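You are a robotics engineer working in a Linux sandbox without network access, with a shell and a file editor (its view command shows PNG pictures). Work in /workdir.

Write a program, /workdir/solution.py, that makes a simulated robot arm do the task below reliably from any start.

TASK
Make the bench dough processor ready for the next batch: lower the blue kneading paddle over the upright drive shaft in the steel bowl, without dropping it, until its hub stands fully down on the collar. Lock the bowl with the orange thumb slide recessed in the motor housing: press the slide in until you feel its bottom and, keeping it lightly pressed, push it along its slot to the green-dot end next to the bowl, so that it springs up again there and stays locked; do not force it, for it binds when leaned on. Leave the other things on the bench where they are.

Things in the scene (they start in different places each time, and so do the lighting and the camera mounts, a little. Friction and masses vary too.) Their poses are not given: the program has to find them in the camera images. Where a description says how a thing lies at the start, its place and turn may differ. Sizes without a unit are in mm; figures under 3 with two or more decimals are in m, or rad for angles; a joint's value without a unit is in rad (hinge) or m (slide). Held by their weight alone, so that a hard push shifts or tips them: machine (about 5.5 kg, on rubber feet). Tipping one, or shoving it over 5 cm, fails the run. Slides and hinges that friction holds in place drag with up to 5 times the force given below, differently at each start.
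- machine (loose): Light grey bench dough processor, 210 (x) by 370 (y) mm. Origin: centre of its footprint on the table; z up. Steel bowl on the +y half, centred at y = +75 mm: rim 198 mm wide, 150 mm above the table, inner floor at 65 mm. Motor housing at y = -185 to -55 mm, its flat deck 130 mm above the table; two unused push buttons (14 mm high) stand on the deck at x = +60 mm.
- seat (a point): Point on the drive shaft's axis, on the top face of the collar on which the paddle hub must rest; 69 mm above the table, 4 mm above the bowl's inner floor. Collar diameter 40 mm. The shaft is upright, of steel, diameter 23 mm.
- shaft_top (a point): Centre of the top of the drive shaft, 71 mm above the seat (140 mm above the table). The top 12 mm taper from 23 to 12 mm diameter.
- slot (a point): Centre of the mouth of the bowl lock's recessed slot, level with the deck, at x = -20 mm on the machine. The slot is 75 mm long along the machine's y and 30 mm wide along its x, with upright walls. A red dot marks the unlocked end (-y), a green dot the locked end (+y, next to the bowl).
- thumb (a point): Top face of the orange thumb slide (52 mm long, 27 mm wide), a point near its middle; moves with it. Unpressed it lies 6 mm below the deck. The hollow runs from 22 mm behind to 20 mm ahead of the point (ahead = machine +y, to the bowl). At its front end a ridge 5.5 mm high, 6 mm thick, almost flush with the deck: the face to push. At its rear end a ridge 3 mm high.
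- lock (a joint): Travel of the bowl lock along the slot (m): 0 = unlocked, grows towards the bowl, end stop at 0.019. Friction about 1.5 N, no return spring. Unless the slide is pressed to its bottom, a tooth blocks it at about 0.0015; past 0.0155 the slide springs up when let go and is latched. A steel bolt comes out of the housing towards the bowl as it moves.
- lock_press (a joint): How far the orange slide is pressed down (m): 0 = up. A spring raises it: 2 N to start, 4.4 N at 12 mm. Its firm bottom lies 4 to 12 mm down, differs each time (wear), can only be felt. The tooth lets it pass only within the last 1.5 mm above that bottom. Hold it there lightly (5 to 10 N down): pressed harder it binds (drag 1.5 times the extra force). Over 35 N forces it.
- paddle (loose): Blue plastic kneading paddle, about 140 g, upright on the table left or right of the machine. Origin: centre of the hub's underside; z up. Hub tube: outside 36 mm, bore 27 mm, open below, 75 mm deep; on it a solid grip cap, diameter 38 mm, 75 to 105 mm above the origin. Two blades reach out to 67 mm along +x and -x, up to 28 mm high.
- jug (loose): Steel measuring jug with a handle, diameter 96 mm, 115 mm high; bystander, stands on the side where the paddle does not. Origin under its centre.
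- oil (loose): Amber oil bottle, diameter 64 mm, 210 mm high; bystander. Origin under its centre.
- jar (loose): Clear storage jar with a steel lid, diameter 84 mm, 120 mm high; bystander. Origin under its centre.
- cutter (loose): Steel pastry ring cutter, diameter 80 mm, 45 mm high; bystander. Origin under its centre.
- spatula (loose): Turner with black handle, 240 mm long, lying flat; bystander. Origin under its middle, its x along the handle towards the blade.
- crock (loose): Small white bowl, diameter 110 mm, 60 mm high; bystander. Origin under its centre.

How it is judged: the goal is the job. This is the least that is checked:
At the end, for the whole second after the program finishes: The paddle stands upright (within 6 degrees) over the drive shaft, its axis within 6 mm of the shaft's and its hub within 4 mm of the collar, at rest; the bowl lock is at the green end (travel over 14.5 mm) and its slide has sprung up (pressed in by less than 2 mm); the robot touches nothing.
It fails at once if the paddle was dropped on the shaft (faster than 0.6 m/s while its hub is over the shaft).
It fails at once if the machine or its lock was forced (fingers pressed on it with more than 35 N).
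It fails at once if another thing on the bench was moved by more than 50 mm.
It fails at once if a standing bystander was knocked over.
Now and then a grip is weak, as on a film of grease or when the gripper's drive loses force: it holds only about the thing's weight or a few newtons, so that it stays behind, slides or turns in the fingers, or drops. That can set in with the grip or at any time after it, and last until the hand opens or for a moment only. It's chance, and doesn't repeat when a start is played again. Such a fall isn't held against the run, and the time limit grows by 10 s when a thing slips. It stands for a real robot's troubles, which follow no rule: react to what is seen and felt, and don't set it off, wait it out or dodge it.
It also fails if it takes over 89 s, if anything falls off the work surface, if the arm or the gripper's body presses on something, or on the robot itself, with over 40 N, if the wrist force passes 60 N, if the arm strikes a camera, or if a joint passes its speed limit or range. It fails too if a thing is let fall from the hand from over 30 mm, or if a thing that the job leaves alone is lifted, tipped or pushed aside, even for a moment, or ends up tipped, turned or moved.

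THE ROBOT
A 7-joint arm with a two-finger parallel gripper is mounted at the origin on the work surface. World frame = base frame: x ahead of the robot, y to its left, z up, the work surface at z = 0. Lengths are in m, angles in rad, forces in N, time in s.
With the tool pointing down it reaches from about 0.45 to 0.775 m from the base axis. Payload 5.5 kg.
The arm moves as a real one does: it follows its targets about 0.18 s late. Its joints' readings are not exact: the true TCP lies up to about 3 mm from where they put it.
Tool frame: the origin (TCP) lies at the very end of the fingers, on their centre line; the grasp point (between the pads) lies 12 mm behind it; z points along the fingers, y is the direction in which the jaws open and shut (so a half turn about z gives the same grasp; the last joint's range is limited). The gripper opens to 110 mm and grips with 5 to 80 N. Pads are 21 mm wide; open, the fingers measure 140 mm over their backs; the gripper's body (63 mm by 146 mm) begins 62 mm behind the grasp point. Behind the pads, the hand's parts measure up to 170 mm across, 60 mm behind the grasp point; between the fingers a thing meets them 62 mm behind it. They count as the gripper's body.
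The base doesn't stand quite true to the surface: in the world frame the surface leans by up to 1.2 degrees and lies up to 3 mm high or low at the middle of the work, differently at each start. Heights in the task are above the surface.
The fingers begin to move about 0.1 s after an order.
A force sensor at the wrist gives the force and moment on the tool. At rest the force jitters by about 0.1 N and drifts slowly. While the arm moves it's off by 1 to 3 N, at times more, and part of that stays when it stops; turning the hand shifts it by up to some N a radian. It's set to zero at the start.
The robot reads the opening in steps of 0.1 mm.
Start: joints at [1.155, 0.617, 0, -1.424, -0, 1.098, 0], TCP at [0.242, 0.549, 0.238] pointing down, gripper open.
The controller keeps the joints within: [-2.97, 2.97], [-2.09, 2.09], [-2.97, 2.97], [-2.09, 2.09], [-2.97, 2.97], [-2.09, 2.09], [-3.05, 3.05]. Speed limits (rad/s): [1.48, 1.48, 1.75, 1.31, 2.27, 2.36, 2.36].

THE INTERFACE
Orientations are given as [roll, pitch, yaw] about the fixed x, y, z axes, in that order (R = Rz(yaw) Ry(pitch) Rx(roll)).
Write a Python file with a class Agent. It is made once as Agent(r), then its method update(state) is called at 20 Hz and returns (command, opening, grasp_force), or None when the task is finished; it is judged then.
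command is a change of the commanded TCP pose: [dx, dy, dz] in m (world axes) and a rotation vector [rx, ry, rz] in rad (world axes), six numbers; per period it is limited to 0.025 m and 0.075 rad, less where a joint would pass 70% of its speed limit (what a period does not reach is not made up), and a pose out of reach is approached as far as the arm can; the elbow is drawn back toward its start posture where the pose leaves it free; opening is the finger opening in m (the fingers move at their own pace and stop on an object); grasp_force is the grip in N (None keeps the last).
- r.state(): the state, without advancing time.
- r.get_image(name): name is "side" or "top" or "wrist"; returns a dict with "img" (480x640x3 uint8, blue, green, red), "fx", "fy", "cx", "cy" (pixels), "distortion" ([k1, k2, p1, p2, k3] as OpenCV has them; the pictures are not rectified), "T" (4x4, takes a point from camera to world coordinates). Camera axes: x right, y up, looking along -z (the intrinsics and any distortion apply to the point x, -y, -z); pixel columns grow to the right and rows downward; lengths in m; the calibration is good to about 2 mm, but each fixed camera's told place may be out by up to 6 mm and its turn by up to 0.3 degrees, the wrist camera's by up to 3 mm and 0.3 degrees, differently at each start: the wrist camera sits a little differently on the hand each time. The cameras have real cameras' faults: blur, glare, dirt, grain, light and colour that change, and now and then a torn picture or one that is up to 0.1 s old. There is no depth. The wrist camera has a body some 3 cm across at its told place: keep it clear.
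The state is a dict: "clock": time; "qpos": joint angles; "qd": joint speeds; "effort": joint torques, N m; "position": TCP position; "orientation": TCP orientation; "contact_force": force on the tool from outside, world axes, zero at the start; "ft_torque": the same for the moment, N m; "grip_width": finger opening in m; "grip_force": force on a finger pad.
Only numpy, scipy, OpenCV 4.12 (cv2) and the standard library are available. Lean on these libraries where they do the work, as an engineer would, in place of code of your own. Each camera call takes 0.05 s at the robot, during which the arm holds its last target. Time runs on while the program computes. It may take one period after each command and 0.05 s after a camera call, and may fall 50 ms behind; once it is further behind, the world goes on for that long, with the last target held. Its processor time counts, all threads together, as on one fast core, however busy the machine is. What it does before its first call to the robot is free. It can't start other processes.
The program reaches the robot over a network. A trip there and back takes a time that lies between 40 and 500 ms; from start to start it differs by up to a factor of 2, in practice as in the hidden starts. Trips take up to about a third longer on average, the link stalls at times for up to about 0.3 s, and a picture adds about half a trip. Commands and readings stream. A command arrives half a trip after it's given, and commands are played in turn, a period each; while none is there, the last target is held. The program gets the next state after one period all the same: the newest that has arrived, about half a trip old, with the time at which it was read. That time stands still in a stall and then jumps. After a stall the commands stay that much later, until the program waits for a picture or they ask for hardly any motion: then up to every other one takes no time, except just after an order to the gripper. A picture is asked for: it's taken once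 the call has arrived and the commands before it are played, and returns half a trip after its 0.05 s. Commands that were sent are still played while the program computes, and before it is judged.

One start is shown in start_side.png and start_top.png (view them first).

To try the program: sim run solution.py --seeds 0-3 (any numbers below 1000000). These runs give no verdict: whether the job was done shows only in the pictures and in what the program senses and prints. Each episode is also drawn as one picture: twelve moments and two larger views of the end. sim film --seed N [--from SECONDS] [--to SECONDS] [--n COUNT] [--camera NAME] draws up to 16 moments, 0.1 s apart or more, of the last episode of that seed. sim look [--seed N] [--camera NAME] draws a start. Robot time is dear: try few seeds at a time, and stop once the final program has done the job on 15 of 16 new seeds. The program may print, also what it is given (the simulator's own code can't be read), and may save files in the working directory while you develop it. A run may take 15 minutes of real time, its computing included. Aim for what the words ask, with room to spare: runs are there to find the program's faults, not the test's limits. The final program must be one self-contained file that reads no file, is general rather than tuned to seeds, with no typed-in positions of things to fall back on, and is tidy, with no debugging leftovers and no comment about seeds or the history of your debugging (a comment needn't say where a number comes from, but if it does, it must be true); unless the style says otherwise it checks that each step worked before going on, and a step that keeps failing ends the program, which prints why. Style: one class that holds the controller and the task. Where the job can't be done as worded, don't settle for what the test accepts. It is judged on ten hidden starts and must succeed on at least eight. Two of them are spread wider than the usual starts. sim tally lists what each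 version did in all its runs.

View /workdir/start_side.png

View /workdir/start_top.png

```bash
cd /workdir; ls -la; sim --help; sim run --help; sim look --help; sim film --help; nproc; python3 -V
```

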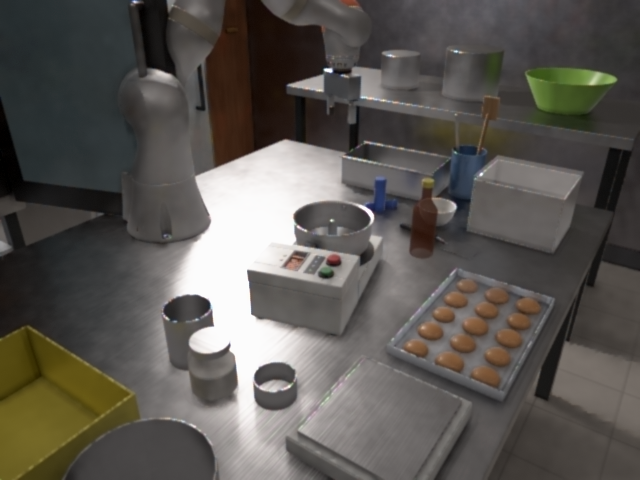

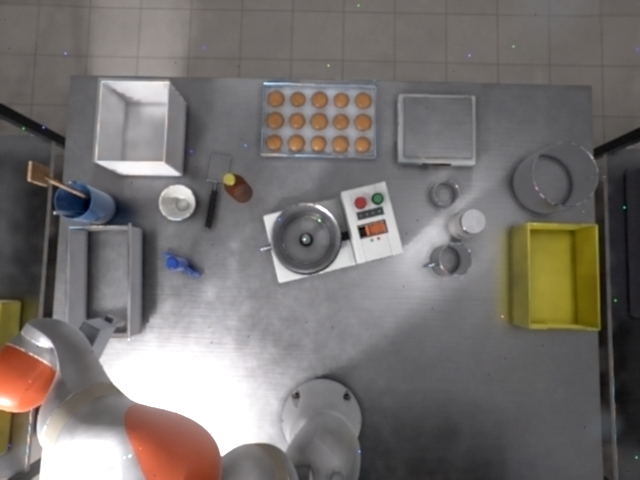

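```text
total 652
drwxr-xr-x  3 agent agent   4096 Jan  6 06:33 .
drwxr-xr-x 23 root  root    4096 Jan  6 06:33 ..
drwxr-xr-x  2 agent agent   4096 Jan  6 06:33 pics
-rw-r--r--  1 agent agent 322432 Jan  1  1970 start_side.png
-rw-r--r--  1 agent agent 330600 Jan  1  1970 start_top.png
usage: sim [-h] {run,look,film,tally} ...

positional arguments:
  {run,look,film,tally}

options:
  -h, --help            show this help message and exit
usage: sim run [-h] [--seeds SEEDS] [--film] program

positional arguments:
  program

options:
  -h, --help     show this help message and exit
  --seeds SEEDS
  --film
usage: sim look [-h] [--seed SEED] [--camera CAMERA]

options:
  -h, --help       show this help message and exit
  --seed SEED
  --camera CAMERA
usage: sim film [-h] [--seed SEED] [--from START] [--to STOP] [--n N]
                [--camera CAMERA]

options:
  -h, --help       show this help message and exit
  --seed SEED
  --from START
  --to STOP
  --n N
  --camera CAMERA
4
Python 3.13.15
```

```bash
cd /workdir; for s in 1 2 3 4 5 6; do sim look --seed $s --camera top; done; sim look --seed 1 --camera wrist; sim look --seed 2; ls -la pics; sim tally
```

```text
picture: /workdir/pics/look_1.png
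picture: /workdir/pics/look_2.png
picture: /workdir/pics/look_3.png
picture: /workdir/pics/look_4.png
picture: /workdir/pics/look_5.png
picture: /workdir/pics/look_6.png
picture: /workdir/pics/look_7.png
picture: /workdir/pics/look_8.png
total 2700
drwxr-xr-x 2 agent agent   4096 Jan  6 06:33 .
drwxr-xr-x 3 agent agent   4096 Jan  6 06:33 ..
-rw-r--r-- 1 agent agent 328027 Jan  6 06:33 look_1.png
-rw-r--r-- 1 agent agent 364630 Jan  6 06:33 look_2.png
-rw-r--r-- 1 agent agent 333058 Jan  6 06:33 look_3.png
-rw-r--r-- 1 agent agent 323527 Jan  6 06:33 look_4.png
-rw-r--r-- 1 agent agent 327624 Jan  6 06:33 look_5.png
-rw-r--r-- 1 agent agent 361094 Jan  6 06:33 look_6.png
-rw-r--r-- 1 agent agent 365089 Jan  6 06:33 look_7.png
-rw-r--r-- 1 agent agent 332175 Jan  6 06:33 look_8.png
no runs yet
```

```bash
cd /workdir; python3 -c "
import cv2,numpy as np
I=[cv2.imread(f'pics/look_{i}.png') for i in range(1,9)]
print([i.shape for i in I])
cv2.imwrite('m.png',np.vstack([np.hstack(I[:3]),np.hstack(I[3:6])]))
cv2.imwrite('m2.png',np.hstack(I[6:]))"
```

View /workdir/m.png

View /workdir/m2.png

```text
[(480, 640, 3), (480, 640, 3), (480, 640, 3), (480, 640, 3), (480, 640, 3), (480, 640, 3), (480, 640, 3), (480, 640, 3)]
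```

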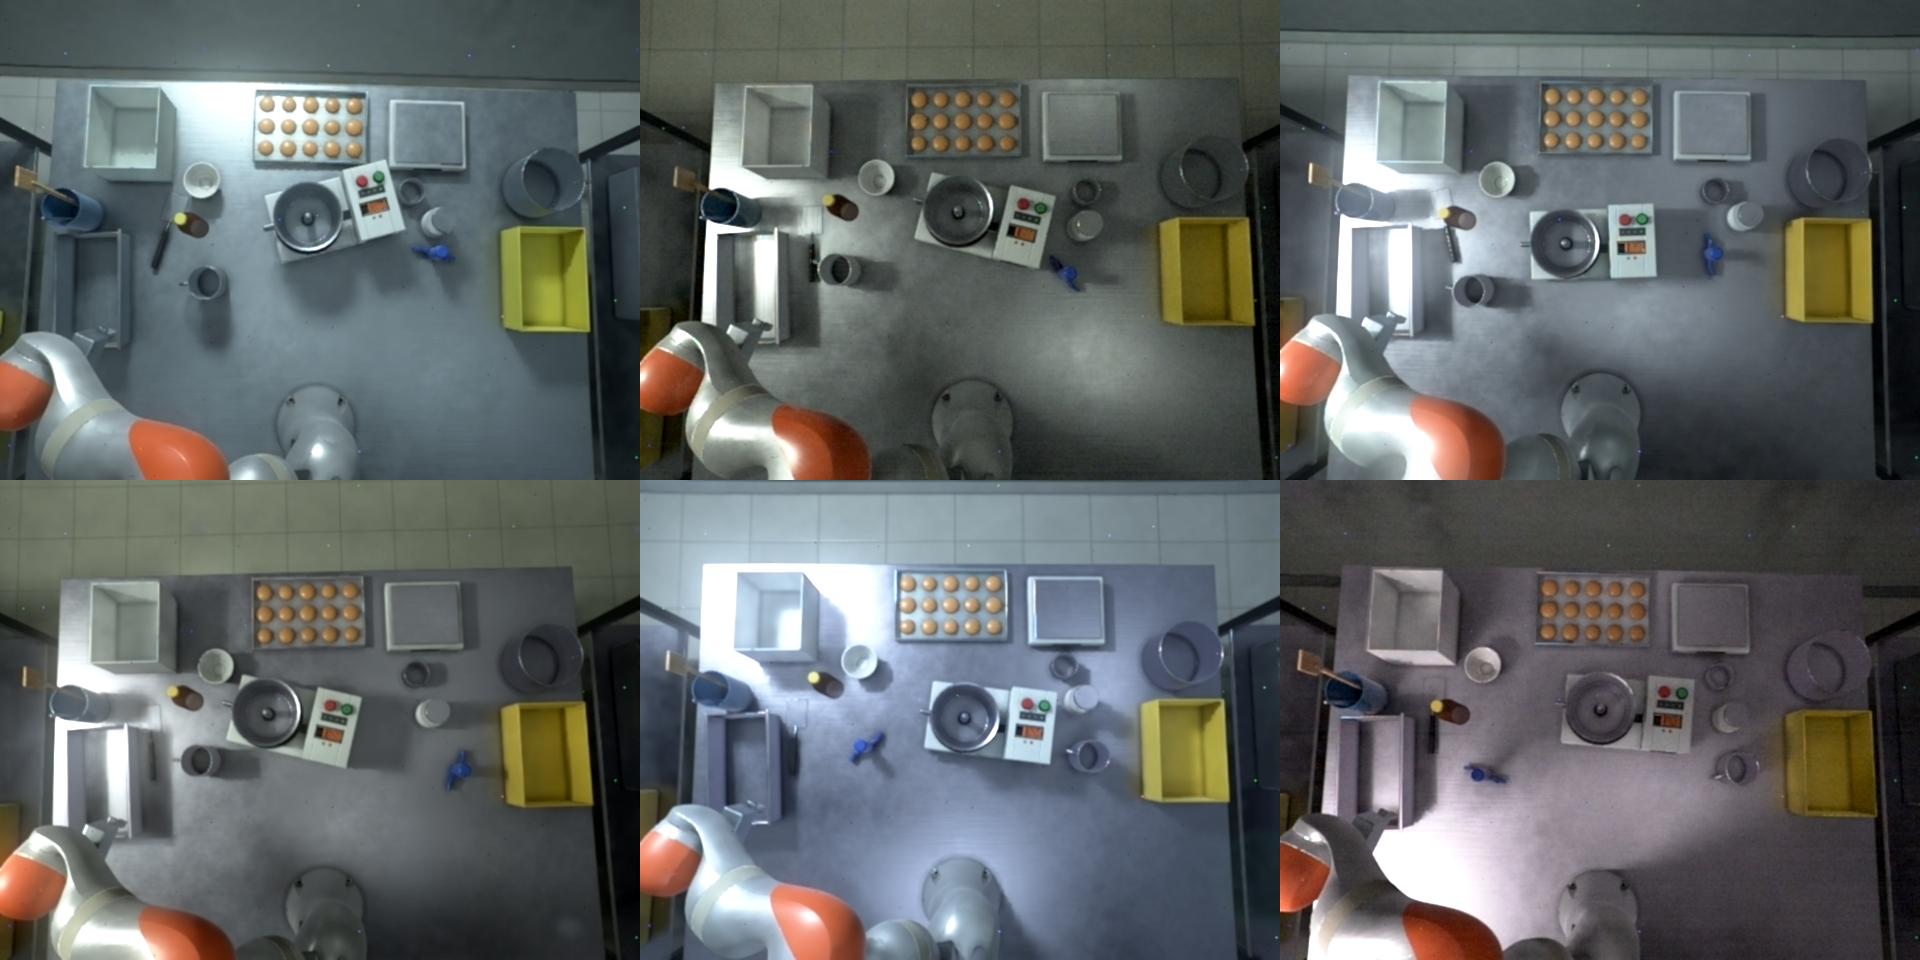

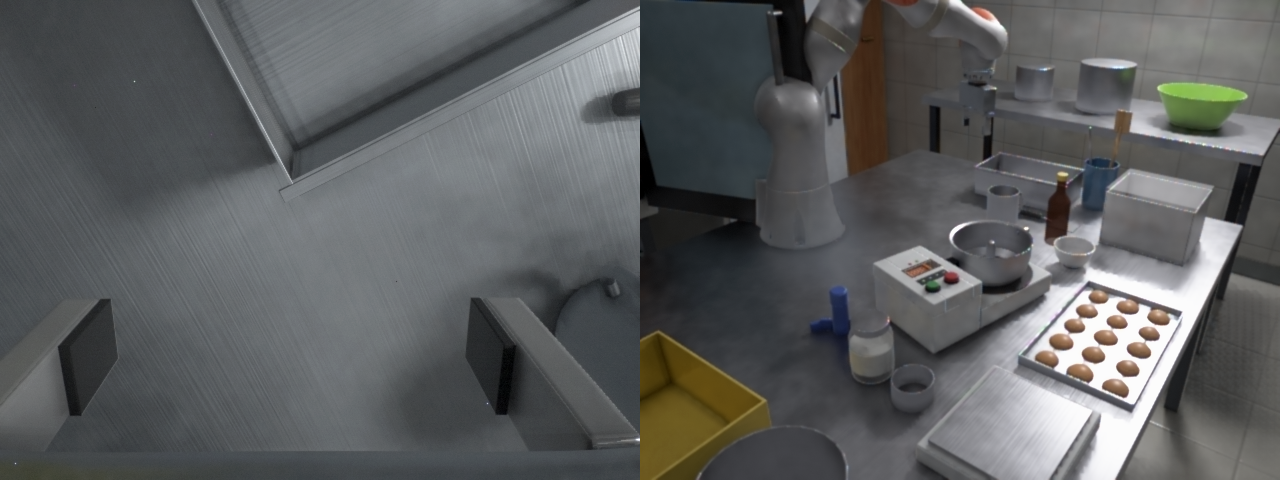

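```bash
cd /workdir; mkdir -p data; cat > probe.py <<'E'
import numpy as np, pickle, time
np.set_printoptions(precision=4,suppress=True,linewidth=150)
class Agent:
    def __init__(s,r): s.r=r; s.n=0
    def update(s,st):
        print(st)
        D={}
        for c in ('top','side','wrist'):
            d=s.r.get_image(c); D[c]=d; print(c,{k:v for k,v in d.items() if k!='img'}, s.r.state()['clock'])
        D['st']=st
        pickle.dump(D,open('data/probe.pkl','wb'))
        return None
E
sim run probe.py --seeds 1
```

```text
seed 1: ran (2.73 s)
  peaks (forces smoothed over 0.04 s; joint_speed as a share of its limit): {'wrist_N': 0.04, 'joint_speed': 0.0}
  printed:
    {'clock': 0.0, 'qpos': array([ 1.155 ,  0.6173,  0.    , -1.4244,  0.    ,  1.0983, -0.    ]), 'qd': array([-0.0008, -0.0001,  0.0012,  0.0011,  0.001 ,  0.0009,  0.0006]), 'effort': array([ -0.9295, -59.9743,  -0.9381,  24.8411,  -0.657 ,  -0.0186,   0.0254]), 'position': array([0.2424, 0.5489, 0.2375]), 'orientation': array([ 3.1416,  0.0016, -1.9866]), 'contact_force': array([0., 0., 0.]), 'ft_torque': array([ 0.0047, -0.0107,  0.0032]), 'grip_force': 0.0, 'grip_width': 0.11055000000000001}
    top {'fx': 439.52, 'fy': 439.52, 'cx': 319.5, 'cy': 239.5, 'distortion': array([-0.05,  0.06,  0.  ,  0.  ,  0.  ]), 'T': array([[ 0.0147,  0.9967, -0.0801,  0.4504],
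           [-0.9996,  0.0165,  0.0223,  0.0323],
           [ 0.0235,  0.0797,  0.9965,  1.3622],
           [ 0.    ,  0.    ,  0.    ,  1.    ]])} 0.3167
    side {'fx': 537.22, 'fy': 537.22, 'cx': 319.5, 'cy': 239.5, 'distortion': array([0., 0., 0., 0., 0.]), 'T': array([[ 0.8218, -0.2377,  0.5178,  1.2104],
           [ 0.5693,  0.3763, -0.7309, -0.9375],
           [-0.0211,  0.8955,  0.4446,  0.6972],
           [ 0.    ,  0.    ,  0.    ,  1.    ]])} 0.8083
    wrist {'fx': 485.0, 'fy': 485.0, 'cx': 310.5, 'cy': 219.0, 'distortion': array([ 0.16, -0.22,  0.  ,  0.  ,  0.  ]), 'T': array([[ 0.9145,  0.3856,  0.1225,  0.2774],
           [-0.4046,  0.8722,  0.2748,  0.6182],
           [-0.0009, -0.3009,  0.9537,  0.3753],
           [ 0.    ,  0.    ,  0.    ,  1.    ]])} 1.2917
1 run
```

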